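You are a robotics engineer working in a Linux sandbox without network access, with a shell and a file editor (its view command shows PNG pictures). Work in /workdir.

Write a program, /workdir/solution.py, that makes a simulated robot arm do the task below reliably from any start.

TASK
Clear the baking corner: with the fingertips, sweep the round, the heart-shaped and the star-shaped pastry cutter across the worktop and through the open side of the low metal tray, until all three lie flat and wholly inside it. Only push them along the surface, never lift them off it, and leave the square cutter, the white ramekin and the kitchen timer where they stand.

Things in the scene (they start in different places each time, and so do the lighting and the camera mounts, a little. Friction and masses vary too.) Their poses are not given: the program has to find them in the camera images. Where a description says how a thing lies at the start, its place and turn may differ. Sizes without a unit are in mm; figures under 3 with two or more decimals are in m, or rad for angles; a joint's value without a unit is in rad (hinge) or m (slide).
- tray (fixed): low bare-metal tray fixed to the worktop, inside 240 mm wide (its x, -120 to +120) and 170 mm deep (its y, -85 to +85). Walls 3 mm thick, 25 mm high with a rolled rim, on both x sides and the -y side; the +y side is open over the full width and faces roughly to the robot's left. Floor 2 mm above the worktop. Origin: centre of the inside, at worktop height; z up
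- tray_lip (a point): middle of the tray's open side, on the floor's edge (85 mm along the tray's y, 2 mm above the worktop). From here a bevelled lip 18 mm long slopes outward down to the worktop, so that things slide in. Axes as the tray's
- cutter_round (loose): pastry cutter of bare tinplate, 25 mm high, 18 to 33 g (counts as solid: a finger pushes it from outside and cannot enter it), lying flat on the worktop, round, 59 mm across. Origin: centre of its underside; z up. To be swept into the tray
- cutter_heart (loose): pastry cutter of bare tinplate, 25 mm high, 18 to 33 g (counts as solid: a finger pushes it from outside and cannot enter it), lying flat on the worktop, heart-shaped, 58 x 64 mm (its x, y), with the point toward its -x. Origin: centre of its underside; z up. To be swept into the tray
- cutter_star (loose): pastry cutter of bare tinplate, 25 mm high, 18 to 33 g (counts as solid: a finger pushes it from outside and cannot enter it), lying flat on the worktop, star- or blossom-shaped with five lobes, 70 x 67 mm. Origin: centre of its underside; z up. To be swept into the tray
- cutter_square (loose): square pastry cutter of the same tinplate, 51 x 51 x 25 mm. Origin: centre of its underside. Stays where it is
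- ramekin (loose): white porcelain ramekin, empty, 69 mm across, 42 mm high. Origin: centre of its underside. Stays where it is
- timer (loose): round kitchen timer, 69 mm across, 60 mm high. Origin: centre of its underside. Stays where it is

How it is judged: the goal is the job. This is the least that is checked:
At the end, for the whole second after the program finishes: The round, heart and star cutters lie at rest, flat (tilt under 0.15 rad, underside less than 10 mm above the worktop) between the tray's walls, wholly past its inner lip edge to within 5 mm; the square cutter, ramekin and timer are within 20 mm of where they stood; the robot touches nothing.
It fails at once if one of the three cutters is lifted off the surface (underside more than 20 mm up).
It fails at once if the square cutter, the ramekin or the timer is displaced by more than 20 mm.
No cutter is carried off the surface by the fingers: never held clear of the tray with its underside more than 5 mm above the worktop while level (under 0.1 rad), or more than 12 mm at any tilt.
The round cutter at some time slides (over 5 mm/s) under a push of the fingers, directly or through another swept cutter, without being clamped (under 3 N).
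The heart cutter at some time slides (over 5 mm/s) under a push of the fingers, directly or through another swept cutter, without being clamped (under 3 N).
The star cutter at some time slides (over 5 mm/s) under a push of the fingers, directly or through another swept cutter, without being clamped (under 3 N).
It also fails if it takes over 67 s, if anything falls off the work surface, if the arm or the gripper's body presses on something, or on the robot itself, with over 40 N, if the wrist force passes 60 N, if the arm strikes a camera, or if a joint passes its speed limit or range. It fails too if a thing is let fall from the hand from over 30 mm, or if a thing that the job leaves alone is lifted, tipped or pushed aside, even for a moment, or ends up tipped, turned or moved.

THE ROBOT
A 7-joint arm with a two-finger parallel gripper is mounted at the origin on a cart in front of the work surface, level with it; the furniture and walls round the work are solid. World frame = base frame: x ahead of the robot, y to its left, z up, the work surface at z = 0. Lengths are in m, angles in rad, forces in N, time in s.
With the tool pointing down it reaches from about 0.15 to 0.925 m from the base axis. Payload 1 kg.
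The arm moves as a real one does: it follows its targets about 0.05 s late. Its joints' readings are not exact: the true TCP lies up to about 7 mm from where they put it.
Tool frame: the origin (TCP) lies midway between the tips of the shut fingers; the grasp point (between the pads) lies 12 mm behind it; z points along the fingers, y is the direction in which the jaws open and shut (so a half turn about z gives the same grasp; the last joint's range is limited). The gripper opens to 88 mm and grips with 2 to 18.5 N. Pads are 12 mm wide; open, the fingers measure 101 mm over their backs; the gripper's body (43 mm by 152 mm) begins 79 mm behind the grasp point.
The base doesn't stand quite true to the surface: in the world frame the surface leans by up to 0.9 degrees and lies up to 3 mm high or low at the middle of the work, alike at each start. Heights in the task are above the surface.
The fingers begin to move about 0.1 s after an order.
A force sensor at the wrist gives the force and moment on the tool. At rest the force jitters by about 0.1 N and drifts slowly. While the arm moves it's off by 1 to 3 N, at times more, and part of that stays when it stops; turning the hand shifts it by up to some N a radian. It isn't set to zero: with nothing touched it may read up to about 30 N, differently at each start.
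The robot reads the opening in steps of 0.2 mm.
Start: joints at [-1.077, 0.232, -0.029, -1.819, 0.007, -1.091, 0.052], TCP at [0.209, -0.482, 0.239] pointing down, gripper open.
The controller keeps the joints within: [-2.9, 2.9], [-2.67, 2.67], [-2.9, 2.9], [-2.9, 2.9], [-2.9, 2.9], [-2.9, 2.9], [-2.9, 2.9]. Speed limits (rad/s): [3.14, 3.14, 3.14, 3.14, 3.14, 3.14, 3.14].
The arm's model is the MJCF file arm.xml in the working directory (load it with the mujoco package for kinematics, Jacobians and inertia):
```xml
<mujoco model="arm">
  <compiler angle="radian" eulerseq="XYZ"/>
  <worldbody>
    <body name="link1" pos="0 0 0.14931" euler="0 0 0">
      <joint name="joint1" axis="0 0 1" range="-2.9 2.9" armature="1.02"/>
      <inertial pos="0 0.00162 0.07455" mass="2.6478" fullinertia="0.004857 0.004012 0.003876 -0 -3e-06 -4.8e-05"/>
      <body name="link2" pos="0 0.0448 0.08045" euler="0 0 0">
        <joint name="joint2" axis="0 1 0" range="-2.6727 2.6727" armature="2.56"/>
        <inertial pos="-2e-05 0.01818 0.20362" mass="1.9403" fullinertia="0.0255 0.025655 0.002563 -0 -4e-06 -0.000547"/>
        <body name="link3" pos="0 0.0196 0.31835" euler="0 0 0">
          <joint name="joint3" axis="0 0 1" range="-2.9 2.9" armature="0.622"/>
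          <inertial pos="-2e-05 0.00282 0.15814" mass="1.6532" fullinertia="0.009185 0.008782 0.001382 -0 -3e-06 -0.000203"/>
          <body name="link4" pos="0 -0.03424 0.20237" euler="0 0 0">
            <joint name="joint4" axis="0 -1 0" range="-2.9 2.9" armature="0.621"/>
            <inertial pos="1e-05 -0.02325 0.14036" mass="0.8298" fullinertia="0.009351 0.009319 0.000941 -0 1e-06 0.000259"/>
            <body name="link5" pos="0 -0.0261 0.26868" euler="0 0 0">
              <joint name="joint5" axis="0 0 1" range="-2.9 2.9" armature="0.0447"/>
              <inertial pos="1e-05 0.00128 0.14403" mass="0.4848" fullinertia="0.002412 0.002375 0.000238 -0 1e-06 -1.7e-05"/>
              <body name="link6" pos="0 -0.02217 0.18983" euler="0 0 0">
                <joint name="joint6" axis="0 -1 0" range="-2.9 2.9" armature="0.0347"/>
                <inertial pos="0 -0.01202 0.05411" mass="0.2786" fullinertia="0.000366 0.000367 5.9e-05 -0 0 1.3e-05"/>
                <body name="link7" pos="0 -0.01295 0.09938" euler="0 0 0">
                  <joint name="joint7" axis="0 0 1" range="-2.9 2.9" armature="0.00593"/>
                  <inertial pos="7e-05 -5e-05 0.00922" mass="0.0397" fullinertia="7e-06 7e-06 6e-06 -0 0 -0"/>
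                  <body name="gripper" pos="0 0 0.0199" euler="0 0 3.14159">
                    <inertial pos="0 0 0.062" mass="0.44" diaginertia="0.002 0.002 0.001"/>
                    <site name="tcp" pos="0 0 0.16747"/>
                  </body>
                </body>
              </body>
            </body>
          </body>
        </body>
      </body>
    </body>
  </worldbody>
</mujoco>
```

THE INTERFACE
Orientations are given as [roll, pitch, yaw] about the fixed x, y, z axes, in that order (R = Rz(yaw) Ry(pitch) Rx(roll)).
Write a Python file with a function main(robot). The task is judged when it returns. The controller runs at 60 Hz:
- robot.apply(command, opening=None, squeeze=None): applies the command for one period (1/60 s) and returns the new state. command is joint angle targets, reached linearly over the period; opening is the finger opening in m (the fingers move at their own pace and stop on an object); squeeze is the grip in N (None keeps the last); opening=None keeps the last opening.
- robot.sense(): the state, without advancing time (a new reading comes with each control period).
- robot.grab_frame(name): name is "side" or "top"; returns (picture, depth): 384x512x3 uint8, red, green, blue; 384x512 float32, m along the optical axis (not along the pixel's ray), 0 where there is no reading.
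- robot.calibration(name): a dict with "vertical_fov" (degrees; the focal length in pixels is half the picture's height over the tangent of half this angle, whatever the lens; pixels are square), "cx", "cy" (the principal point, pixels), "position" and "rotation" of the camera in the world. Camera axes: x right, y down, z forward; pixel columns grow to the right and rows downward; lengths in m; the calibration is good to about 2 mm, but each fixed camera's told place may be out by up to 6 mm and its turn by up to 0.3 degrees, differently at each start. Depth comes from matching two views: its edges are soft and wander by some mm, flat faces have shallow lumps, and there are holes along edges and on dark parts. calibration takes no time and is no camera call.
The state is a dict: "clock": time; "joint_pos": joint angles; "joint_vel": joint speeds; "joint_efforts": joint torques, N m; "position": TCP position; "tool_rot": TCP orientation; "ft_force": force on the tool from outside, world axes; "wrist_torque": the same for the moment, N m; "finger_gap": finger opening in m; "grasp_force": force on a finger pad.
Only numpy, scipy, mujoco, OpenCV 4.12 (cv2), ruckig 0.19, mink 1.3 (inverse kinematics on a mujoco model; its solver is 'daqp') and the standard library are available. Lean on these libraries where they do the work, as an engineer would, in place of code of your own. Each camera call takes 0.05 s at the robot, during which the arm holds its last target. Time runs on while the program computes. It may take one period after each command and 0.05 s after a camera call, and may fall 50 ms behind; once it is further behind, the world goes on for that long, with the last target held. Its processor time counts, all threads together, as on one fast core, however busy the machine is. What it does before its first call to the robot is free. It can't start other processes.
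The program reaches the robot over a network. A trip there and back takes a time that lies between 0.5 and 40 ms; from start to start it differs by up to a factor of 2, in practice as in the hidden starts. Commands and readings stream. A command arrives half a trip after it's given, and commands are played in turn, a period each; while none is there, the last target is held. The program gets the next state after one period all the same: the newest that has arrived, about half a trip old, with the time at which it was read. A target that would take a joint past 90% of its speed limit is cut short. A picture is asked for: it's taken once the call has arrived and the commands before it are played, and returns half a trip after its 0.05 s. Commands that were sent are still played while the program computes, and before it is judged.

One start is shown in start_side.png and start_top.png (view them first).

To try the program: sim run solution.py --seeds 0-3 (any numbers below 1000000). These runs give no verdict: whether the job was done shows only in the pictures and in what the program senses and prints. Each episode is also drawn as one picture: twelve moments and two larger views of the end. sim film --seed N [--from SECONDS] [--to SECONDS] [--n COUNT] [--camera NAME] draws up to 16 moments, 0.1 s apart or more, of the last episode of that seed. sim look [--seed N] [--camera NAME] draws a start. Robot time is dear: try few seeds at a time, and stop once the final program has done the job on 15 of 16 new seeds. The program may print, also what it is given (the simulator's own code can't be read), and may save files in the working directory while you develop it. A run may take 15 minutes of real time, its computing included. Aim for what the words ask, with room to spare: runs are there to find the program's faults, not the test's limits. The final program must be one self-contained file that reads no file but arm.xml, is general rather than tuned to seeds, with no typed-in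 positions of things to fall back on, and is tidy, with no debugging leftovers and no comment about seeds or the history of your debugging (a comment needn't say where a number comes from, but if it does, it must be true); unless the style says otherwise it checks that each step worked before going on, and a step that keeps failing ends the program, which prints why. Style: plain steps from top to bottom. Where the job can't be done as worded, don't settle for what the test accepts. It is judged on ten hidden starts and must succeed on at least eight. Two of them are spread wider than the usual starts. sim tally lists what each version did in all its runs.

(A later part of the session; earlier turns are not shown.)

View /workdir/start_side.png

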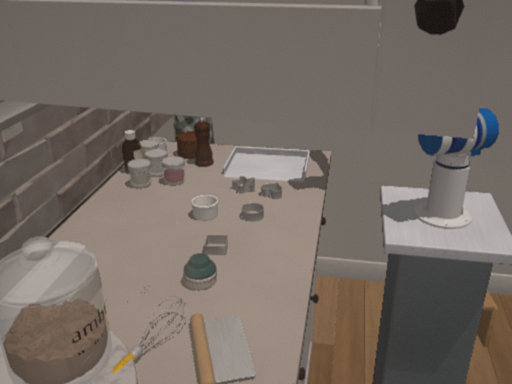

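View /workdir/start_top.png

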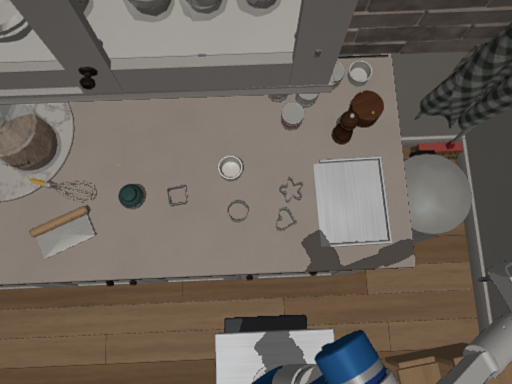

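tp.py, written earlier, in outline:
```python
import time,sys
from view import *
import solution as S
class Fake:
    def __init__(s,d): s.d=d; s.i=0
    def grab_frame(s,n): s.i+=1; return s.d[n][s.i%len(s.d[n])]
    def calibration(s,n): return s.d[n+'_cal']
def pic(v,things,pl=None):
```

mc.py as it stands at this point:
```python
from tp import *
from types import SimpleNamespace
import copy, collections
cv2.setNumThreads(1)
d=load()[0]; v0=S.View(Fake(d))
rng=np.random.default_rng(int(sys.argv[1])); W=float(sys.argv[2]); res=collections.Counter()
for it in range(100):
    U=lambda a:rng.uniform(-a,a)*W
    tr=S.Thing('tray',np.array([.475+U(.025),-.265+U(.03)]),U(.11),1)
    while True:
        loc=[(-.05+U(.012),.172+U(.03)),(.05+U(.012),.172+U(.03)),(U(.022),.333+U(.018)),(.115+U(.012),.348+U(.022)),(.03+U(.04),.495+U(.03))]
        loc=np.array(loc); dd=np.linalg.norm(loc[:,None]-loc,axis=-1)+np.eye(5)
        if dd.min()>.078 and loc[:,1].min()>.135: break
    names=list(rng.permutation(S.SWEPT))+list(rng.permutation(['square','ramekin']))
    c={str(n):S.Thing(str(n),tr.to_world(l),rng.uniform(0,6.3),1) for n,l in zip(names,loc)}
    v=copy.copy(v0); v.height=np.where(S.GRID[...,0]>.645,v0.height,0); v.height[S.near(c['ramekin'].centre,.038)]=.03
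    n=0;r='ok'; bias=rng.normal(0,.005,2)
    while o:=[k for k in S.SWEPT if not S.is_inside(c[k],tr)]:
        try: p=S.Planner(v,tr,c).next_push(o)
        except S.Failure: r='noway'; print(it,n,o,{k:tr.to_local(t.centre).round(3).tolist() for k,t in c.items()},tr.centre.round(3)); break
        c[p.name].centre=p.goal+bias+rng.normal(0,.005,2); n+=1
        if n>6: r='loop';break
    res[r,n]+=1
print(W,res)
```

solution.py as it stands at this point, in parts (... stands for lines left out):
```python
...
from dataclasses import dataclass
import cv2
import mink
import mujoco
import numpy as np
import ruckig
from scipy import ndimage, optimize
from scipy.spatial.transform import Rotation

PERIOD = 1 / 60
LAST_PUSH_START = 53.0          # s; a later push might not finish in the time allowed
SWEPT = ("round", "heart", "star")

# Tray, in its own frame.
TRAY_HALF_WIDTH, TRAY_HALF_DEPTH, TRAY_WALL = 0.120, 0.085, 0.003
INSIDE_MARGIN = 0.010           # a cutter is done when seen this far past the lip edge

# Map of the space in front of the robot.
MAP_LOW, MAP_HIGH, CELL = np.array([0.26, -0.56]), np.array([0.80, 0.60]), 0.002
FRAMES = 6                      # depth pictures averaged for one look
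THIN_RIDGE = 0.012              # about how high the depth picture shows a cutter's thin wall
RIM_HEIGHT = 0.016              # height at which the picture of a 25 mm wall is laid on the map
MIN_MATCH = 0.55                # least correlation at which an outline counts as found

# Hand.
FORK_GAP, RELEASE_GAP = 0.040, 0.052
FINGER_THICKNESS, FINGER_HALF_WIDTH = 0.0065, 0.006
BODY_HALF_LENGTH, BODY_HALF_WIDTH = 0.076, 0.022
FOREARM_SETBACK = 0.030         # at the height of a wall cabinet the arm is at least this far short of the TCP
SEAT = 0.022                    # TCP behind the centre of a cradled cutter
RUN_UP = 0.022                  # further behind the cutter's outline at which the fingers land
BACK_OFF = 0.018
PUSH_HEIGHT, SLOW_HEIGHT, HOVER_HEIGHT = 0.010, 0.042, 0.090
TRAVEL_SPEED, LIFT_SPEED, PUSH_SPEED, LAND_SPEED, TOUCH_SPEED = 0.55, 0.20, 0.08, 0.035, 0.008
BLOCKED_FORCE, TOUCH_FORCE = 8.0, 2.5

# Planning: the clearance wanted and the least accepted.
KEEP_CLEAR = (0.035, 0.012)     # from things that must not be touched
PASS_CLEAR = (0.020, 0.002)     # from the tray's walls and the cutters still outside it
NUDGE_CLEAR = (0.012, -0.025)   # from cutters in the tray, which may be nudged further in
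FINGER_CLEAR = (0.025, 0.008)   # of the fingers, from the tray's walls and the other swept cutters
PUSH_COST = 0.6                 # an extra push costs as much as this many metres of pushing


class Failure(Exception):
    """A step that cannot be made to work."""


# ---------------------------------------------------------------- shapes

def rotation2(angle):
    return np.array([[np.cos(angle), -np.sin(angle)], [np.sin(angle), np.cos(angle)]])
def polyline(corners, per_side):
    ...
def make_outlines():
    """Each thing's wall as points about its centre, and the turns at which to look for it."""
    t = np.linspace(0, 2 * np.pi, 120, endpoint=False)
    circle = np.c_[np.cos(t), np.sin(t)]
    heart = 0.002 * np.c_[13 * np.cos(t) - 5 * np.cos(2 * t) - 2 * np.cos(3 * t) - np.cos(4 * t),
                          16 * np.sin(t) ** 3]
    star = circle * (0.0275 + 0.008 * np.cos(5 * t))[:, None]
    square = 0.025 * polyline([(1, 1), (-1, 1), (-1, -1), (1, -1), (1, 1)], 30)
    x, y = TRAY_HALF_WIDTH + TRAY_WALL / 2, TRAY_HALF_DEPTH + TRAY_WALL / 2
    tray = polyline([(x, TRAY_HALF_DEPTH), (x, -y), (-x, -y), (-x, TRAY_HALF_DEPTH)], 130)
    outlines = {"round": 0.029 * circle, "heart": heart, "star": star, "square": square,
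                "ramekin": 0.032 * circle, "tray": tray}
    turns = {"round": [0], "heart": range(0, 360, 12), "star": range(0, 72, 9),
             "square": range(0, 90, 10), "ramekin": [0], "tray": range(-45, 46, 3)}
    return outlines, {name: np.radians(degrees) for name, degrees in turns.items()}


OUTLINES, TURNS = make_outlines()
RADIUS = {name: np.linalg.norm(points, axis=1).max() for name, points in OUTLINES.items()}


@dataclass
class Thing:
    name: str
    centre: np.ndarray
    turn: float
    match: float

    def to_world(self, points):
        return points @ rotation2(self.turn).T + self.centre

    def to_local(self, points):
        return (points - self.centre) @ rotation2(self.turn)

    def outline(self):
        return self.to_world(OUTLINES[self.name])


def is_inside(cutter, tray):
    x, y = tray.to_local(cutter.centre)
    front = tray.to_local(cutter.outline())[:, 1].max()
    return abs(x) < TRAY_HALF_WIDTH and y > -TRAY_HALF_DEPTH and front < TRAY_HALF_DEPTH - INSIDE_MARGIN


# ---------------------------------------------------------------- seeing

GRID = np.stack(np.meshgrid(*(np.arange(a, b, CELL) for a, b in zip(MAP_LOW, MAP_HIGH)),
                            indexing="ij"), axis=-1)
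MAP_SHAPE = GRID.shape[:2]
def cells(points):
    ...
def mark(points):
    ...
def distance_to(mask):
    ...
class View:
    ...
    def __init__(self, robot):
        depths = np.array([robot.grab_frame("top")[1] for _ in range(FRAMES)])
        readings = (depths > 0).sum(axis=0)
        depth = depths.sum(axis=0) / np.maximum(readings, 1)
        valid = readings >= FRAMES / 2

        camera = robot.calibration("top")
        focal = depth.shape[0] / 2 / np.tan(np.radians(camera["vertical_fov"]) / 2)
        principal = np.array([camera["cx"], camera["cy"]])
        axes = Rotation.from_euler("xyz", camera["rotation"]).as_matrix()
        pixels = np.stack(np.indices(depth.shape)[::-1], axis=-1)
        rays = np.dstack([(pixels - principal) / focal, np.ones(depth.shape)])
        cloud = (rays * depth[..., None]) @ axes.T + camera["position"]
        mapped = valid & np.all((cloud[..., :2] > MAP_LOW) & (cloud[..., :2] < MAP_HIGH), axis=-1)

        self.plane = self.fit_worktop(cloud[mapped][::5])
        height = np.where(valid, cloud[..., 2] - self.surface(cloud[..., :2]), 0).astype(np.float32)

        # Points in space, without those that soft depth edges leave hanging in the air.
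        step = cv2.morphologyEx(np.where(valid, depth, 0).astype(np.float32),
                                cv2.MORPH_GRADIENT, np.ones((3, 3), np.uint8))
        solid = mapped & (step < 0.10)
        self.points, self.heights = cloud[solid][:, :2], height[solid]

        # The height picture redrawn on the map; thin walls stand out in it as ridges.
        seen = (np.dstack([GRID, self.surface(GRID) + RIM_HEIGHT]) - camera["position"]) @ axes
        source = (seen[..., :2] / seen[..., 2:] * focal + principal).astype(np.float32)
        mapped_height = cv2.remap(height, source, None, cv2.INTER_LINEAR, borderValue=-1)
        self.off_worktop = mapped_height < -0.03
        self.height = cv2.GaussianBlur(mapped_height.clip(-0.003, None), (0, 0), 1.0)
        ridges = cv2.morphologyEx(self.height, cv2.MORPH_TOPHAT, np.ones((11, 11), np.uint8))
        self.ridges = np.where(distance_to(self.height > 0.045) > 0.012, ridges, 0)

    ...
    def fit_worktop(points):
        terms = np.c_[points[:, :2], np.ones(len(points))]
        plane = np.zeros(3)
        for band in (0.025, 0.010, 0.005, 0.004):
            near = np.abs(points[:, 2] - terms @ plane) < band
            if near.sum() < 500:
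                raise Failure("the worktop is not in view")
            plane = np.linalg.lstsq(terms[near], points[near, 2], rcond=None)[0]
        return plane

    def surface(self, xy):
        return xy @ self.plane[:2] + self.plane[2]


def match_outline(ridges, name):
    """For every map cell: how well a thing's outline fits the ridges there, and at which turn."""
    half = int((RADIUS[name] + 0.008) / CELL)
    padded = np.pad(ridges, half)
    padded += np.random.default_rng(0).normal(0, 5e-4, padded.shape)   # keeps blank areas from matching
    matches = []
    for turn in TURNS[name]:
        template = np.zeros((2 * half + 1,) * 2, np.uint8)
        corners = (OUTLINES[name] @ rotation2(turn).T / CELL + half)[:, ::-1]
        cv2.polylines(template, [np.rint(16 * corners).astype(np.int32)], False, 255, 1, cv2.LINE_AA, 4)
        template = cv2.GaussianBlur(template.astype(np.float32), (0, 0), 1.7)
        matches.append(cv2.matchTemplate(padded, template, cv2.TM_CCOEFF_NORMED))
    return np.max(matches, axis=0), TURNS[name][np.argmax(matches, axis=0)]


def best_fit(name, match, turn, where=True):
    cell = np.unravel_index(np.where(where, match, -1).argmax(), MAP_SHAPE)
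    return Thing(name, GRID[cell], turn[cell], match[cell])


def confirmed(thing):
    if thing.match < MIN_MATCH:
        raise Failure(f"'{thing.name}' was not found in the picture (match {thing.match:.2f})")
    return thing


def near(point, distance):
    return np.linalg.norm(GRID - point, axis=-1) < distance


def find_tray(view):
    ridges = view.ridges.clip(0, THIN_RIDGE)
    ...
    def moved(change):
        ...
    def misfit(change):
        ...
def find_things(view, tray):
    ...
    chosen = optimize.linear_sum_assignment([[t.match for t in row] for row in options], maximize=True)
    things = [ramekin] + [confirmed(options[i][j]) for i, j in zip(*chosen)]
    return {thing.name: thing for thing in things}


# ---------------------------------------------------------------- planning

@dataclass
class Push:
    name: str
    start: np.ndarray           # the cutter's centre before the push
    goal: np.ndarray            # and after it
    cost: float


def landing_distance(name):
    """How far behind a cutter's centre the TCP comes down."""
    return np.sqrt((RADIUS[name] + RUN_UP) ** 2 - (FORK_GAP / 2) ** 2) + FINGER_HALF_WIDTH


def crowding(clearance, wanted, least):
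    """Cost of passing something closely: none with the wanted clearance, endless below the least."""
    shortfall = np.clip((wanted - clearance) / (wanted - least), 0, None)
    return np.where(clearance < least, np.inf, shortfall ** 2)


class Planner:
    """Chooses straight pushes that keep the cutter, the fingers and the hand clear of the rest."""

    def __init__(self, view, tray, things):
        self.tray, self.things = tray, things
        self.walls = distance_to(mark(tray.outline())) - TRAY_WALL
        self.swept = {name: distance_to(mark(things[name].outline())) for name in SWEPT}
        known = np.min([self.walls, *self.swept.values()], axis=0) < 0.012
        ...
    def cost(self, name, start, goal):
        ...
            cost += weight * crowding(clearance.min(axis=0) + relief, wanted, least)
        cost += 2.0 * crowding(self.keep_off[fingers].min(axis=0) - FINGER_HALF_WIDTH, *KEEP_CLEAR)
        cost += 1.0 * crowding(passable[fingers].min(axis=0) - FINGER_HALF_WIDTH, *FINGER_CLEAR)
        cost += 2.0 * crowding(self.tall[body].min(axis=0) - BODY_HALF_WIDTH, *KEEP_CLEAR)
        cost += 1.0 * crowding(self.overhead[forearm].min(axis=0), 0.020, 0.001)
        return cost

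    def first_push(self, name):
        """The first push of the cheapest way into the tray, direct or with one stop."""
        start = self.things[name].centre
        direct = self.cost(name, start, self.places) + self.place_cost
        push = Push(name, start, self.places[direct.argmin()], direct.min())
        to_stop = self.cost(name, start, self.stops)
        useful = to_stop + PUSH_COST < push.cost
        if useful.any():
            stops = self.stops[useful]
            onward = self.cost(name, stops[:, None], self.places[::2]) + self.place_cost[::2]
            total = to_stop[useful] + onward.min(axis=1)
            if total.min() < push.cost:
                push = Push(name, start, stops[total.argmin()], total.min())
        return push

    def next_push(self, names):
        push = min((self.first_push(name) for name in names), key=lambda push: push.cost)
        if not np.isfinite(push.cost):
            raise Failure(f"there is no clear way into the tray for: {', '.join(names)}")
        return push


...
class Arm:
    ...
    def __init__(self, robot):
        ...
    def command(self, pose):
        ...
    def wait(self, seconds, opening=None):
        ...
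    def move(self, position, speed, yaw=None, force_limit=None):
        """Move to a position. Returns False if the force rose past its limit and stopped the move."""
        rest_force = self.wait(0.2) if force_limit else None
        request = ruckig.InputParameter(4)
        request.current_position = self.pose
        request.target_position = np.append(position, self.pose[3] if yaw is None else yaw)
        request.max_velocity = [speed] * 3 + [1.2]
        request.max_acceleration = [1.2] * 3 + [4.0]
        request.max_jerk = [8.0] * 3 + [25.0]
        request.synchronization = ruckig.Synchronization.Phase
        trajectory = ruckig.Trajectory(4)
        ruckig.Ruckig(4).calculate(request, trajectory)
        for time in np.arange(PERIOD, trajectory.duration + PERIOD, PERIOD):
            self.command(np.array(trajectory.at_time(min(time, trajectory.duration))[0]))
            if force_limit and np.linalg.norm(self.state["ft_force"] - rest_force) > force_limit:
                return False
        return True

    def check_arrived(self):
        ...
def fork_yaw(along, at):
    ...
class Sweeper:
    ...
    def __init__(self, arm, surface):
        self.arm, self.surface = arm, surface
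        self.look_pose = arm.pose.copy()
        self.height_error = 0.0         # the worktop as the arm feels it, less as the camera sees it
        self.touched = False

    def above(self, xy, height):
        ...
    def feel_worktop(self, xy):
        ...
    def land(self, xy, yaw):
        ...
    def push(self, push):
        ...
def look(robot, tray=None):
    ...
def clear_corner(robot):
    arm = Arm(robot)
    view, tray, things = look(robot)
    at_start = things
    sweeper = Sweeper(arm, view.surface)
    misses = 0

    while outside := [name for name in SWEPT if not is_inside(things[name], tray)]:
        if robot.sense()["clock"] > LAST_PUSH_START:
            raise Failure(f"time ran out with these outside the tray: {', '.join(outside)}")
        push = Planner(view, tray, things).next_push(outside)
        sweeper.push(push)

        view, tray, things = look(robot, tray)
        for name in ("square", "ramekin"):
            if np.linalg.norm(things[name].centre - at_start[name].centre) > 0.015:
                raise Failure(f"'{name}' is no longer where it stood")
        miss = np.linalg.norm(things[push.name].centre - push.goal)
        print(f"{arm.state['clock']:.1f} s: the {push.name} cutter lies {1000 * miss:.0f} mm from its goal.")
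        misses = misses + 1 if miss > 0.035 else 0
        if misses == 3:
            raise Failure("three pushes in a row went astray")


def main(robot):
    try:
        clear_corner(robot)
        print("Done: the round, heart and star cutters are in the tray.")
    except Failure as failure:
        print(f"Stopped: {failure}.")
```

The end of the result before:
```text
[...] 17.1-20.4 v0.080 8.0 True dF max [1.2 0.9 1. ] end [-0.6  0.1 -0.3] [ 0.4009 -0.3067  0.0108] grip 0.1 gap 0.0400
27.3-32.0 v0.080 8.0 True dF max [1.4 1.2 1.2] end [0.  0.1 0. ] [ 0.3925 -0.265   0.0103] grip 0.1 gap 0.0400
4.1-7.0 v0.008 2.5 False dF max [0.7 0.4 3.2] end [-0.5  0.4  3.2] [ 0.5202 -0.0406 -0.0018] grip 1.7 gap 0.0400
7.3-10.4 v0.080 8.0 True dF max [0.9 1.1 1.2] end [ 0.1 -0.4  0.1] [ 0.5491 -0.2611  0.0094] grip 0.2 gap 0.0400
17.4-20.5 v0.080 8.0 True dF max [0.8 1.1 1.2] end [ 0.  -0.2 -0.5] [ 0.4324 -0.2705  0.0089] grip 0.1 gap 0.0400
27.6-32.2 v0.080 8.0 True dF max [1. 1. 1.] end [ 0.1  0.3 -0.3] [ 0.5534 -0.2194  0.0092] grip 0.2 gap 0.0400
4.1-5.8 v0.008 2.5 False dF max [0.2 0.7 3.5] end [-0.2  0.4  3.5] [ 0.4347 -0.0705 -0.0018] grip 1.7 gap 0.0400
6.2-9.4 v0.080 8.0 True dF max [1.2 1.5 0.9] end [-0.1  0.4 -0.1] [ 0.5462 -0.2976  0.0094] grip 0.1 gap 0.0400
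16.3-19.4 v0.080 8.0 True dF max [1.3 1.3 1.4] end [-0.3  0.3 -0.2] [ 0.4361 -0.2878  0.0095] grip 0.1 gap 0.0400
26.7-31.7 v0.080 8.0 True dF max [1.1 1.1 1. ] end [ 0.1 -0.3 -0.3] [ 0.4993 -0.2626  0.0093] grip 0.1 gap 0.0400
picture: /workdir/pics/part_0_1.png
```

```bash
cd /workdir; python - <<'E'
s=open('solution.py').read()
a=s.index('class Planner:'); b=s.index('    def first_push')
s=s[:a]+'''def lattice(xs, ys):
    return np.stack(np.meshgrid(xs, ys), axis=-1).reshape(-1, 2)


class Planner:
    """Chooses straight pushes that keep the cutter, the fingers and the hand clear of the rest."""

    def __init__(self, view, tray, things):
        self.things = things
        self.outside = [name for name in SWEPT if not is_inside(things[name], tray)]

        # Maps of the distance to each kind of obstacle.
        self.walls = distance_to(mark(tray.outline())) - TRAY_WALL
        self.swept = {name: distance_to(mark(things[name].outline())) for name in SWEPT}
        known = np.min([self.walls, *self.swept.values()], axis=0) < 0.012
        self.keep_off = distance_to(((view.height > THIN_RIDGE) & ~known) | mark(things["square"].outline()))
        in_tray = np.all(np.abs(tray.to_local(GRID)) < [TRAY_HALF_WIDTH, TRAY_HALF_DEPTH], axis=-1)
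        self.edge = np.where(in_tray, 1.0, distance_to(view.off_worktop))
        self.tall = distance_to(mark(view.points[(view.heights > 0.075) & (view.heights < 0.30)]))
        self.overhead = distance_to(mark(view.points[view.heights > 0.40]))

        # Places in the tray. The back is best, and the sides leave room for cutters still to come.
        places = lattice(np.linspace(-0.072, 0.072, 13), np.linspace(-0.026, 0.016, 4))
        self.places = tray.to_world(places)
        self.place_cost = 6 * (places[:, 1] - places[:, 1].min())
        if len(self.outside) > 1:
            self.place_cost += 5 * (places[:, 0].max() - np.abs(places[:, 0]))
        # Points in front of the tray at which a cutter may be left, to go on in another direction.
        self.stops = tray.to_world(lattice(np.arange(-0.20, 0.21, 0.02), np.arange(0.12, 0.52, 0.025)))

    def cost(self, name, start, goal):
        """Cost of pushing a cutter from each start to each goal (the arrays broadcast)."""
        start, goal = np.broadcast_arrays(start, goal)
        length = np.linalg.norm(goal - start, axis=-1)
        along = (goal - start) / np.maximum(length, 1e-6)[..., None]
        across = along[..., ::-1] * [-1, 1]
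        cost = np.where(length < 0.015, np.inf, length + PUSH_COST)
        others = [other for other in SWEPT if other != name]

        # The cutter's way. One that already lies too close to something may still move away from it.
        path = cells(np.linspace(start, goal, 30))
        hazards = [(self.keep_off, KEEP_CLEAR), (self.edge, KEEP_CLEAR), (self.walls, PASS_CLEAR)]
        hazards += [(self.swept[other], PASS_CLEAR if other in self.outside else NUDGE_CLEAR) for other in others]
        for distance, rule in hazards:
            clearance = distance[path] - RADIUS[name]
            relief = np.clip(rule.least + 0.004 - clearance[0], 0, None)
            cost += rule.cost(clearance.min(axis=0) + relief)

        # The way of the fingers, of the gripper's body and of the forearm.
        hand = np.linspace(start - landing_distance(name) * along, goal - SEAT * along, 30)
        to_finger = (FORK_GAP + FINGER_THICKNESS) / 2 * across
        to_body_end = (BODY_HALF_LENGTH - BODY_HALF_WIDTH) * across
        fingers = cells(np.concatenate([hand - to_finger, hand + to_finger]))
        body = cells(np.concatenate([hand - to_body_end, hand, hand + to_body_end]))
        forearm = cells(hand * (1 - FOREARM_SETBACK / np.linalg.norm(hand, axis=-1, keepdims=True)))
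        metal = np.min([self.walls] + [self.swept[other] for other in others], axis=0)
        cost += KEEP_CLEAR.cost(self.keep_off[fingers].min(axis=0) - FINGER_HALF_WIDTH)
        cost += FINGER_CLEAR.cost(metal[fingers].min(axis=0) - FINGER_HALF_WIDTH)
        cost += KEEP_CLEAR.cost(self.tall[body].min(axis=0) - BODY_HALF_WIDTH)
        cost += OVERHEAD_CLEAR.cost(self.overhead[forearm].min(axis=0))
        return cost

'''+s[b:]
def rep(a,b):
    global s
    assert s.count(a)==1,a
    s=s.replace(a,b)
a=s.index('def crowding'); b=s.index('def lattice'); s=s[:a]+s[b:]
a=s.index('# Planning: the'); b=s.index('\nclass Failure'); s=s[:a]+s[b:]
rep('''@dataclass
class Push:''','''@dataclass
class Clearance:
    wanted: float               # costs nothing
    least: float                # anything closer is ruled out
    price: float                # the cost at the least clearance

    def cost(self, clearance):
        shortfall = np.clip((self.wanted - clearance) / (self.wanted - self.least), 0, None)
        return np.where(clearance < self.least, np.inf, self.price * shortfall ** 2)


# Costs are in metres of pushing.
PUSH_COST = 0.6                                 # of making a push at all
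KEEP_CLEAR = Clearance(0.035, 0.012, 2.0)       # from things that must not be touched
PASS_CLEAR = Clearance(0.018, 0.002, 0.5)       # of the cutter, from walls and cutters still outside
NUDGE_CLEAR = Clearance(0.012, -0.025, 1.2)     # of the cutter, from those in the tray, which may give way
FINGER_CLEAR = Clearance(0.022, 0.008, 1.0)     # of the fingers, from walls and the other swept cutters
OVERHEAD_CLEAR = Clearance(0.020, 0.001, 1.0)   # of the forearm, from what hangs above the worktop


@dataclass
class Push:''')
rep('''    def next_push(self, names):
        push = min((self.first_push(name) for name in names), key''','''    def next_push(self):
        push = min((self.first_push(name) for name in self.outside), key''')
rep("{', '.join(names)}","{', '.join(self.outside)}")
rep("next_push(outside)","next_push()")
rep("RUN_UP = 0.022 ","RUN_UP = 0.020 ")
rep("= 0.55, 0.20, 0.08","= 0.50, 0.20, 0.08")
rep("[speed] * 3 + [1.2]","[speed] * 3 + [1.0]")
rep('''        self.plane = self.fit_worktop''','''        self.plane = self.fit_worktop''')
rep('''            near = np.abs(points[:, 2] - terms @ plane) < band
            if near.sum() < 500:
                raise Failure("the worktop is not in view")
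            plane = np.linalg.lstsq(terms[near], points[near, 2], rcond=None)[0]''','''            level = np.abs(points[:, 2] - terms @ plane) < band
            if level.sum() < 500:
                raise Failure("the worktop is not in view")
            plane = np.linalg.lstsq(terms[level], points[level, 2], rcond=None)[0]''')
rep("# the worktop as the arm feels it, less as the camera sees it","# the worktop's height as the arm feels it, minus as the camera sees it")
open('solution.py','w').write(s)
w=open('wrap.txt').read()
w=w.replace("        if 'p' in last:","""        lab,n=ndimage.label((v.height>.03)&(GRID[...,0]<.66)&(GRID[...,1]>.15)&(GRID[...,1]<.52)&~near(t['ramekin'].centre,.045))
        if n: print('  timer',(1000*GRID[lab==np.bincount(lab[lab>0]).argmax()].mean(0)).round(),'tray',tr.centre.round(3),round(tr.turn,2))
        if 'p' in last:""")
open('wrap.txt','w').write(w)
E
sed -i 's/next_push(o)/next_push()/' mc.py tp.py; (python mc.py 0 1 & python mc.py 1 1.5 & python mc.py 2 2.2 & wait) | grep Counter;  cat solution.py wrap.txt > dev.py; sim run dev.py --seeds 5-8 | grep -v "lies"
```

```text
1.0 Counter({('ok', 3): 100})
1.5 Counter({('ok', 3): 92, ('ok', 4): 8})
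2.2 Counter({('ok', 3): 69, ('ok', 4): 25, ('ok', 5): 6})
seed 5: ran (37.43 s, 1.31 s of it while the program computed)
  peaks (forces smoothed over 0.04 s; joint_speed as a share of its limit): {'wrist_N': 6.7, 'joint_speed': 0.69}
  printed:
      seen heart(-51,157|0.88) ramekin(115,361|0.87) round(40,199|0.87) square(28,505|0.86) star(-4,337|0.79)
      timer [424. 390.] tray [ 0.457 -0.26 ] -0.05
      push round [ 0.506 -0.062] [ 0.528 -0.289] cost 0.84 herr 0.0039
      seen heart(-49,157|0.88) ramekin(115,361|0.90) round(74,-26|0.86) square(30,505|0.85) star(-4,337|0.80)
      timer [424. 389.] tray [ 0.457 -0.26 ] -0.05
      err round along 1 across 2; front margins [82, -106, -287]
      push heart [ 0.414 -0.1  ] [ 0.396 -0.283] cost 0.84 herr 0.0039
      seen heart(-57,-20|0.80) ramekin(115,361|0.89) round(74,-26|0.85) square(30,505|0.85) star(-4,337|0.79)
      timer [423. 389.] tray [ 0.457 -0.26 ] -0.05
      err heart along -5 across 2; front margins [82, 71, -287]
      push star [0.468 0.078] [ 0.469 -0.258] cost 1.15 herr 0.0039
      seen heart(-57,-20|0.78) ramekin(115,361|0.89) round(74,-26|0.86) square(30,505|0.85) star(7,2|0.60)
      timer [423. 390.] tray [ 0.457 -0.26 ] -0.05
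      err star along -0 across -5; front margins [82, 71, 47]
    Done: the round, heart and star cutters are in the tray.
    logs/1799222325_1464.pkl
seed 6: ran (37.7 s, 1.34 s of it while the program computed)
  peaks (forces smoothed over 0.04 s; joint_speed as a share of its limit): {'wrist_N': 5.96, 'joint_speed': 0.63}
  printed:
      seen heart(-19,345|0.85) ramekin(108,334|0.84) round(46,148|0.84) square(10,511|0.81) star(-45,176|0.80)
      timer [384. 393.] tray [ 0.484 -0.283] -0.02
      push round [ 0.534 -0.136] [ 0.555 -0.311] cost 0.79 herr -0.0013
      seen heart(-19,343|0.88) ramekin(108,334|0.81) round(78,-26|0.79) square(10,511|0.85) star(-43,176|0.81)
      timer [383. 394.] tray [ 0.484 -0.283] -0.02
      err round along 2 across 7; front margins [82, -288, -127]
      push star [ 0.444 -0.106] [ 0.423 -0.308] cost 0.86 herr -0.0013
      seen heart(-19,345|0.88) ramekin(108,334|0.86) round(78,-26|0.78) square(10,511|0.83) star(-59,-27|0.86)
      timer [383. 394.] tray [ 0.484 -0.283] -0.02
      err star along 2 across 1; front margins [82, -292, 77]
      push heart [0.472 0.062] [ 0.496 -0.282] cost 1.13 herr -0.0013
      seen heart(12,-2|0.79) ramekin(108,334|0.83) round(78,-26|0.79) square(10,511|0.82) star(-59,-27|0.81)
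      timer [383. 394.] tray [ 0.484 -0.283] -0.02
      err heart along 4 across -0; front margins [82, 58, 77]
    Done: the round, heart and star cutters are in the tray.
    logs/1799222328_1466.pkl
seed 7: ran (38.07 s, 1.45 s of it while the program computed)
  peaks (forces smoothed over 0.04 s; joint_speed as a share of its limit): {'wrist_N': 5.12, 'joint_speed': 0.72}
  printed:
      seen heart(50,163|0.89) ramekin(42,520|0.85) round(-8,331|0.86) square(118,327|0.84) star(-49,194|0.89)
      timer [466. 430.] tray [ 0.497 -0.229] -0.05
      push heart [ 0.556 -0.068] [ 0.556 -0.258] cost 0.85 herr 0.0002
      seen heart(63,-19|0.82) ramekin(40,519|0.85) round(-6,331|0.85) square(118,327|0.83) star(-49,194|0.90)
      timer [466. 430.] tray [ 0.497 -0.229] -0.05
      err heart along -6 across 4; front margins [-275, 72, -144]
      push star [ 0.458 -0.032] [ 0.436 -0.252] cost 0.88 herr 0.0002
      seen heart(65,-17|0.84) ramekin(42,520|0.86) round(-6,331|0.87) square(118,327|0.85) star(-52,-23|0.88)
      timer [466. 429.] tray [ 0.497 -0.229] -0.05
      err star along -3 across 8; front margins [-275, 70, 73]
      push round [0.508 0.102] [ 0.51  -0.214] cost 1.17 herr 0.0002
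      seen heart(63,-17|0.65) ramekin(42,520|0.87) round(19,18|0.80) square(118,327|0.85) star(-52,-23|0.89)
      timer [466. 430.] tray [ 0.497 -0.229] -0.05
      err round along -2 across 8; front margins [37, 70, 73]
    Done: the round, heart and star cutters are in the tray.
    logs/1799222329_1467.pkl
seed 8: ran (38.18 s, 1.32 s of it while the program computed)
  peaks (forces smoothed over 0.04 s; joint_speed as a share of its limit): {'wrist_N': 7.41, 'joint_speed': 0.68}
  printed:
      seen heart(-6,318|0.85) ramekin(115,340|0.87) round(44,170|0.90) square(39,503|0.87) star(-38,165|0.83)
      timer [479. 406.] tray [ 0.487 -0.199] 0.06
      push star [ 0.438 -0.036] [ 0.428 -0.229] cost 0.85 herr -0.0017
      seen heart(-6,320|0.87) ramekin(115,340|0.89) round(44,170|0.89) square(39,505|0.84) star(-62,-24|0.82)
      timer [479. 406.] tray [ 0.487 -0.199] 0.06
      err star along -1 across -3; front margins [-114, -269, 74]
      push round [ 0.52  -0.026] [ 0.56  -0.221] cost 0.80 herr -0.0017
      seen heart(-6,320|0.88) ramekin(115,340|0.90) round(75,-27|0.81) square(37,503|0.84) star(-62,-24|0.82)
      timer [479. 406.] tray [ 0.487 -0.199] 0.06
      err round along 2 across 3; front margins [83, -269, 74]
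      push heart [0.46 0.12] [ 0.499 -0.196] cost 1.11 herr -0.0017
      seen heart(15,6|0.74) ramekin(115,340|0.89) round(75,-27|0.68) square(37,503|0.84) star(-62,-24|0.80)
      timer [479. 406.] tray [ 0.487 -0.199] 0.06
      err heart along -4 across 4; front margins [83, 44, 74]
    Done: the round, heart and star cutters are in the tray.
    logs/1799222330_1465.pkl
seed 5 drawn, picture: /workdir/pics/film_18_5.png
seed 6 drawn, picture: /workdir/pics/film_18_6.png
seed 7 drawn, picture: /workdir/pics/film_18_7.png
seed 8 drawn, picture: /workdir/pics/film_18_8.png
4 run
```

```bash
cd /workdir; cat > mm.py <<'E'
from tp import *
cv2.setNumThreads(1)
orig=S.optimize.linear_sum_assignment; R=[]
def lsa(M,maximize):
    import itertools
    M=np.array(M); sc=sorted((sum(M[p[j],j] for j in range(4)) for p in itertools.permutations(range(len(M)),4)),reverse=True)
    r=orig(M,maximize=True); rest=np.delete(M,r[0],0)
    R.append((M[r].min(),sc[0]-sc[1],rest.max())); return r
S.optimize.linear_sum_assignment=lsa
T=[]
for fn in sorted(glob.glob('logs/*.pkl')):
    d=pickle.load(open(fn,'rb')); f=Fake(d); f.i=-1
    for i in range(len(d['top'])//6):
        v=S.View(f)
        if i==0: tr=S.find_tray(v)
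        t=time.process_time(); c=S.find_things(v,tr); T.append((time.process_time()-t,tr.match,c['ramekin'].match))
R=np.array(R); print('lowest true',np.sort(R[:,0])[:6].round(2),'\nassign margin',np.sort(R[:,1])[:6].round(2),'\nbest false',np.sort(R[:,2])[-6:].round(2),'\n',np.min(T,0),np.max(T,0))
E
python mm.py; cp solution.py v1.py; python - <<'E'
s=open('solution.py').read()
a=s.index('def match_outline'); b=s.index('def best_fit')
s=s[:a]+'''def match_outline(ridges, name):
    """For every map cell: how well a thing's outline fits the ridges there, and at which turn.

    The fit is the correlation within a disc just round the thing, so that its neighbours don't count.
    """
    half = int((RADIUS[name] + 0.004) / CELL)
    disc = np.hypot(*(np.indices((2 * half + 1,) * 2) - half)) <= half
    ridges = ridges.astype(np.float32)

    def correlate(picture, kernel):
        return cv2.filter2D(picture, -1, kernel.astype(np.float32), borderType=cv2.BORDER_CONSTANT)

    average = disc / disc.sum()
    variance = correlate(ridges ** 2, average) - correlate(ridges, average) ** 2
    spread = np.sqrt(variance.clip(0.001 ** 2, None))       # the floor keeps blank areas from matching
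    matches = []
    for turn in TURNS[name]:
        template = np.zeros(disc.shape, np.uint8)
        corners = (OUTLINES[name] @ rotation2(turn).T / CELL + half)[:, ::-1]
        cv2.polylines(template, [np.rint(16 * corners).astype(np.int32)], False, 255, 1, cv2.LINE_AA, 4)
        template = cv2.GaussianBlur(template.astype(np.float32), (0, 0), 1.7, borderType=cv2.BORDER_CONSTANT)
        template = (template - template[disc].mean()) / template[disc].std()
        matches.append(correlate(ridges, average * template))
    return np.max(matches, axis=0) / spread, TURNS[name][np.argmax(matches, axis=0)]


'''+s[b:]
open('solution.py','w').write(s)
E
python mm.py
```

```text
lowest true [0.6  0.65 0.68 0.68 0.71 0.76] 
assign margin [0.12 0.13 0.18 0.18 0.18 0.19] 
best false [0.51 0.51 0.51 0.52 0.52 0.53] 
 [0.19541528 0.82822496 0.75457889] [0.22986284 0.91796726 0.91218239]
lowest true [0.62 0.64 0.73 0.74 0.74 0.74] 
assign margin [0.13 0.16 0.22 0.23 0.24 0.25] 
best false [0.52 0.52 0.53 0.54 0.54 0.54] 
 [0.43392063 0.85922509 0.72366315] [0.49643415 0.94058037 0.92220378]
```

```bash
cd /workdir; cat > z.py <<'E'
from tp import *
out=[]
for fn in sorted(glob.glob('logs/17992223*.pkl'))+['logs/1799222163_1285.pkl']:
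    d=pickle.load(open(fn,'rb')); f=Fake(d); f.i=-1
    for i in range(len(d['top'])//6):
        v=S.View(f)
        if i==0: tr=S.find_tray(v)
    c=S.find_things(v,tr); print({n:round(float(k.match),2) for n,k in c.items()})
    i,j=S.cells(tr.centre); sl=np.s_[i-70:i+70,j-55:j+55]
    g=lambda a:cv2.resize(cv2.cvtColor((a[sl].clip(0,.025)/.025*255).astype(np.uint8),cv2.COLOR_GRAY2BGR),None,fx=3,fy=3)
    a=g(v.height); b=g(v.ridges)
    for t in c.values():
        for p in ((t.outline()-S.MAP_LOW)/S.CELL-[i-70,j-55])*3+1:
            if 0<=p[0]<420 and 0<=p[1]<330: b[int(p[0]),int(p[1])]=(0,0,255)
    out.append(np.vstack([a,b]))
cv2.imwrite('a.png',np.hstack(out))
E
python z.py
```

View /workdir/a.png

```text
{'ramekin': 0.88, 'round': 0.88, 'square': 0.83, 'heart': 0.78, 'star': 0.73}
{'ramekin': 0.83, 'heart': 0.9, 'round': 0.83, 'star': 0.81, 'square': 0.78}
{'ramekin': 0.86, 'round': 0.92, 'star': 0.88, 'square': 0.82, 'heart': 0.62}
{'ramekin': 0.88, 'square': 0.81, 'heart': 0.81, 'round': 0.8, 'star': 0.77}
{'ramekin': 0.79, 'heart': 0.91, 'round': 0.84, 'square': 0.83, 'star': 0.64}
```

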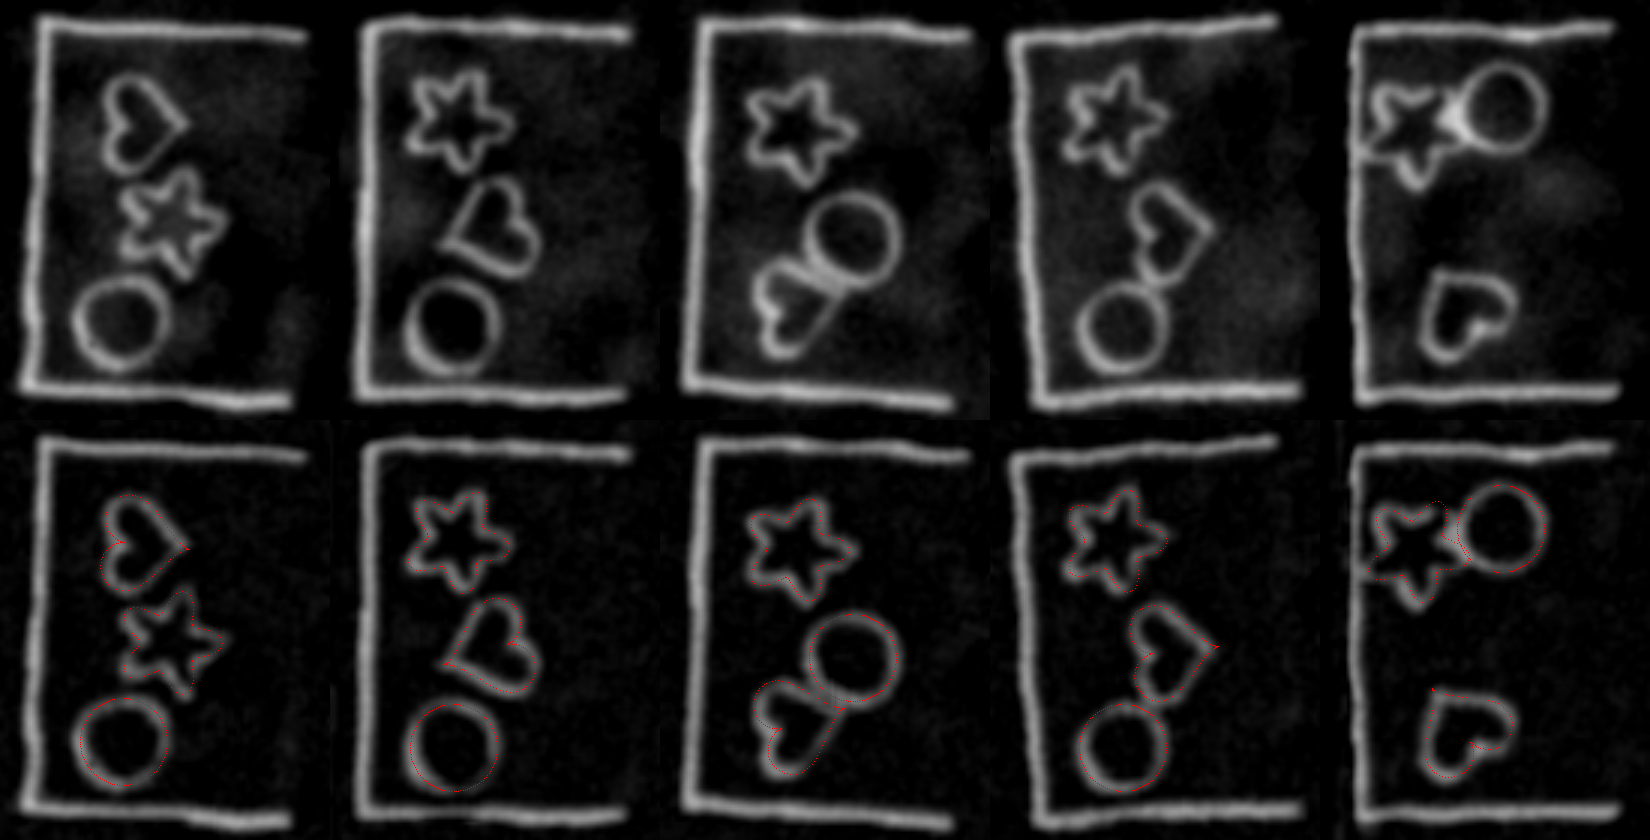

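```bash
cd /workdir; cat > z2.py <<'E'
from tp import *
V=[]
for fn in sorted(glob.glob('logs/*.pkl')):
    d=pickle.load(open(fn,'rb')); f=Fake(d); f.i=-1
    for i in range(len(d['top'])//6):
        v=S.View(f)
        if i==0: tr=S.find_tray(v)
        if i in(0,3): V.append((v,tr))
h0=S.OUTLINES['heart'].copy()
for sig,sc in ((0,1),(3,1.03),(5,1.05),(5,1.1),(7,1.12)):
    S.OUTLINES['heart']=sc*ndimage.gaussian_filter1d(h0,sig,axis=0,mode='wrap') if sig and not (ndimage:=S.ndimage) is None else h0
    m=np.array([S.find_things(v,tr)['heart'].match for v,tr in V]); print(sig,sc,np.ptp(S.OUTLINES['heart'],axis=0).round(4),m.mean().round(3),np.sort(m)[:4].round(2))
S.OUTLINES['heart']=h0
orig=S.best_fit
for v,tr in V[::2]:
    L=[]
    def bf(*a): t=orig(*a); L.append(t); return t
    S.best_fit=bf; c=S.find_things(v,tr)
    fl=[t for t in L if min(np.linalg.norm(t.centre-k.centre) for k in c.values())>.02]; t=max(fl,key=lambda t:t.match); print(t.name,t.centre.round(2),round(float(t.match),2))
E
sed -i 's/ if sig and not (ndimage:=S.ndimage) is None/ if sig/; s/sc\*ndimage/sc*S.ndimage/' z2.py; python z2.py
```

```text
0 1 [0.0578 0.064 ] 0.831 [0.62 0.77 0.78 0.79]
3 1.03 [0.0578 0.0636] 0.822 [0.63 0.76 0.77 0.78]
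5 1.05 [0.056 0.061] 0.837 [0.68 0.79 0.8  0.8 ]
5 1.1 [0.0587 0.064 ] 0.755 [0.62 0.67 0.67 0.69]
7 1.12 [0.056  0.0601] 0.79 [0.68 0.71 0.72 0.73]
round [ 0.47 -0.1 ] 0.54
round [0.61 0.57] 0.48
round [ 0.48 -0.29] 0.53
round [ 0.44 -0.31] 0.52
heart [0.51 0.55] 0.48
round [ 0.5  -0.34] 0.51
heart [0.51 0.55] 0.47
round [ 0.47 -0.33] 0.54
round [0.51 0.57] 0.49
round [0.51 0.57] 0.51
```

```bash
cd /workdir; python - <<'E'
s=open('solution.py').read()
def rep(a,b):
    global s
    assert s.count(a)==1,a
    s=s.replace(a,b)
rep('''    star = circle''','''    heart = 1.05 * ndimage.gaussian_filter1d(heart, 5, axis=0, mode="wrap")      # with its cusps rounded
    star = circle''')
rep('''def is_inside(cutter, tray):
    x, y = tray.to_local(cutter.centre)
    front = tray.to_local(cutter.outline())[:, 1].max()
    return abs(x) < TRAY_HALF_WIDTH and y > -TRAY_HALF_DEPTH and front < TRAY_HALF_DEPTH - INSIDE_MARGIN
''','''def past_lip(cutter, tray):
    """How far the whole of a cutter lies past the tray's inner lip edge."""
    return TRAY_HALF_DEPTH - tray.to_local(cutter.outline())[:, 1].max()


def is_inside(cutter, tray):
    x, y = tray.to_local(cutter.centre)
    return abs(x) < TRAY_HALF_WIDTH and y > -TRAY_HALF_DEPTH and past_lip(cutter, tray) > INSIDE_MARGIN
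''')
rep('''            raise Failure("three pushes in a row went astray")
''','''            raise Failure("three pushes in a row went astray")

    print("Done. In the tray, past the lip edge by:",
          ", ".join(f"{name} {1000 * past_lip(things[name], tray):.0f} mm" for name in SWEPT))
''')
rep('''        print("Done: the round, heart and star cutters are in the tray.")
''','')
rep("INSIDE_MARGIN = 0.010 ","INSIDE_MARGIN = 0.012 ")
open('solution.py','w').write(s)
E
cat > force.txt <<'E'

_np=Planner.next_push; _cnt=[0]
def _next(self):
    _cnt[0]+=1
    if _cnt[0]==1:
        n=max(SWEPT,key=lambda k:self.things[k].centre[1]); c=self.things[n].centre
        g=c+np.array([[-.11,-.0],[-.10,-.04],[-.09,.04],[-.07,-.06]]); k=self.cost(n,c,g); print('forced',k)
        if np.isfinite(k).any(): return Push(n,c,g[np.isfinite(k).argmax()],0)
    return _np(self)
Planner.next_push=_next
E
cat solution.py force.txt wrap.txt > dev.py; sim run dev.py --seeds 9-10 | grep -v "lies"; sed -n 1,55p solution.py
```

```text
seed 9: ran (49.4 s, 2.85 s of it while the program computed)
  peaks (forces smoothed over 0.04 s; joint_speed as a share of its limit): {'wrist_N': 5.92, 'joint_speed': 0.75}
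  printed:
      seen heart(36,162|0.80) ramekin(49,496|0.84) round(-41,197|0.84) square(122,364|0.87) star(-15,336|0.80)
      timer [491. 435.] tray [ 0.487 -0.275] 0.06
    forced [       inf        inf 2.26266939 0.69219544]
      push star [0.452 0.06 ] [0.362 0.1  ] cost 0.00 herr -0.0011
      seen heart(34,163|0.80) ramekin(49,496|0.81) round(-41,195|0.80) square(122,364|0.81) star(-104,391|0.77)
      timer [491. 434.] tray [ 0.487 -0.275] 0.06
      err star along 6 across -8; front margins [-139, -104, -339]
      push heart [ 0.512 -0.11 ] [ 0.428 -0.304] cost 0.87 herr -0.0011
      seen heart(-50,-22|0.88) ramekin(49,496|0.80) round(-41,197|0.84) square(122,364|0.84) star(-104,391|0.76)
      timer [491. 435.] tray [ 0.487 -0.275] 0.06
      err heart along -8 across 7; front margins [-141, 83, -339]
      push round [ 0.434 -0.08 ] [ 0.56  -0.297] cost 0.85 herr -0.0011
      seen heart(-52,-22|0.87) ramekin(49,496|0.73) round(86,-24|0.81) square(122,364|0.86) star(-104,391|0.78)
      timer [491. 435.] tray [ 0.487 -0.275] 0.06
      err round along 5 across 13; front margins [80, 83, -339]
      push star [0.36 0.11] [ 0.51  -0.257] cost 2.57 herr -0.0011
      seen heart(-50,-22|0.86) ramekin(49,496|0.82) round(85,-26|0.83) square(124,364|0.85) star(38,14|0.77)
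      timer [491. 434.] tray [ 0.487 -0.275] 0.06
      err star along 6 across 13; front margins [82, 83, 35]
    Done. In the tray, past the lip edge by: round 82 mm, heart 84 mm, star 35 mm
    logs/1799222596_1635.pkl
seed 10: ran (48.78 s, 3.01 s of it while the program computed)
  peaks (forces smoothed over 0.04 s; joint_speed as a share of its limit): {'wrist_N': 5.05, 'joint_speed': 0.66}
  printed:
      seen heart(5,329|0.80) ramekin(116,365|0.80) round(44,195|0.86) square(9,512|0.83) star(-48,147|0.78)
      timer [440. 384.] tray [ 0.493 -0.268] -0.07
    forced [2.31499644 1.55836499 1.45731287 2.29719189]
      push heart [0.522 0.06 ] [0.412 0.06 ] cost 0.00 herr 0.0020
      seen heart(-95,326|0.82) ramekin(116,365|0.76) round(44,195|0.85) square(9,512|0.85) star(-48,147|0.77)
      timer [441. 384.] tray [ 0.493 -0.268] -0.07
      err heart along -10 across -4; front margins [-139, -269, -95]
      push star [ 0.456 -0.118] [ 0.432 -0.29 ] cost 0.83 herr 0.0020
      seen heart(-95,326|0.80) ramekin(116,365|0.78) round(46,196|0.82) square(9,512|0.83) star(-55,-29|0.79)
      timer [440. 384.] tray [ 0.493 -0.268] -0.07
      err star along 3 across 5; front margins [-140, -269, 81]
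      push round [ 0.554 -0.076] [ 0.563 -0.299] cost 0.88 herr 0.0020
      seen heart(-95,326|0.76) ramekin(116,365|0.78) round(74,-24|0.85) square(9,512|0.83) star(-55,-29|0.82)
      timer [441. 384.] tray [ 0.493 -0.268] -0.07
      err round along -1 across 3; front margins [80, -269, 81]
      push heart [0.422 0.064] [ 0.505 -0.267] cost 1.18 herr 0.0020
      seen heart(15,11|0.84) ramekin(116,365|0.73) round(74,-24|0.91) square(9,512|0.86) star(-55,-29|0.78)
      timer [440. 384.] tray [ 0.493 -0.268] -0.07
      err heart along -8 across 7; front margins [80, 42, 81]
    Done. In the tray, past the lip edge by: round 80 mm, heart 42 mm, star 82 mm
    logs/1799222591_1634.pkl
seed 9 drawn, picture: /workdir/pics/film_20_9.png
seed 10 drawn, picture: /workdir/pics/film_20_10.png
2 run
"""Sweep the round, heart and star pastry cutters into the tray.

The top camera's depth picture gives the tray, the cutters and whatever is in the way.
The half-open fingers form a fork that cradles a cutter and slides it along a straight
line. After every push the arm stands aside, looks at the result and plans the next one.
"""
from dataclasses import dataclass

import cv2
import mink
import mujoco
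import numpy as np
import ruckig
from scipy import ndimage, optimize
from scipy.spatial.transform import Rotation

PERIOD = 1 / 60
LAST_PUSH_START = 53.0          # s; a later push might not finish in the time allowed
SWEPT = ("round", "heart", "star")

# Tray, in its own frame.
TRAY_HALF_WIDTH, TRAY_HALF_DEPTH, TRAY_WALL = 0.120, 0.085, 0.003
INSIDE_MARGIN = 0.012           # a cutter is done when seen this far past the lip edge

# Map of the space in front of the robot.
MAP_LOW, MAP_HIGH, CELL = np.array([0.26, -0.56]), np.array([0.80, 0.60]), 0.002
FRAMES = 6                      # depth pictures averaged for one look
THIN_RIDGE = 0.012              # about how high the depth picture shows a cutter's thin wall
RIM_HEIGHT = 0.016              # height at which the picture of a 25 mm wall is laid on the map
MIN_MATCH = 0.55                # least correlation at which an outline counts as found

# Hand.
FORK_GAP, RELEASE_GAP = 0.040, 0.052
FINGER_THICKNESS, FINGER_HALF_WIDTH = 0.0065, 0.006
BODY_HALF_LENGTH, BODY_HALF_WIDTH = 0.076, 0.022
FOREARM_SETBACK = 0.030         # at the height of a wall cabinet the arm is at least this far short of the TCP
SEAT = 0.022                    # TCP behind the centre of a cradled cutter
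RUN_UP = 0.020                  # further behind the cutter's outline at which the fingers land
BACK_OFF = 0.018
PUSH_HEIGHT, SLOW_HEIGHT, HOVER_HEIGHT = 0.010, 0.042, 0.090
TRAVEL_SPEED, LIFT_SPEED, PUSH_SPEED, LAND_SPEED, TOUCH_SPEED = 0.50, 0.20, 0.08, 0.035, 0.008
BLOCKED_FORCE, TOUCH_FORCE = 8.0, 2.5


class Failure(Exception):
    """A step that cannot be made to work."""


# ---------------------------------------------------------------- shapes

def rotation2(angle):
    return np.array([[np.cos(angle), -np.sin(angle)], [np.sin(angle), np.cos(angle)]])


def polyline(corners, per_side):
```

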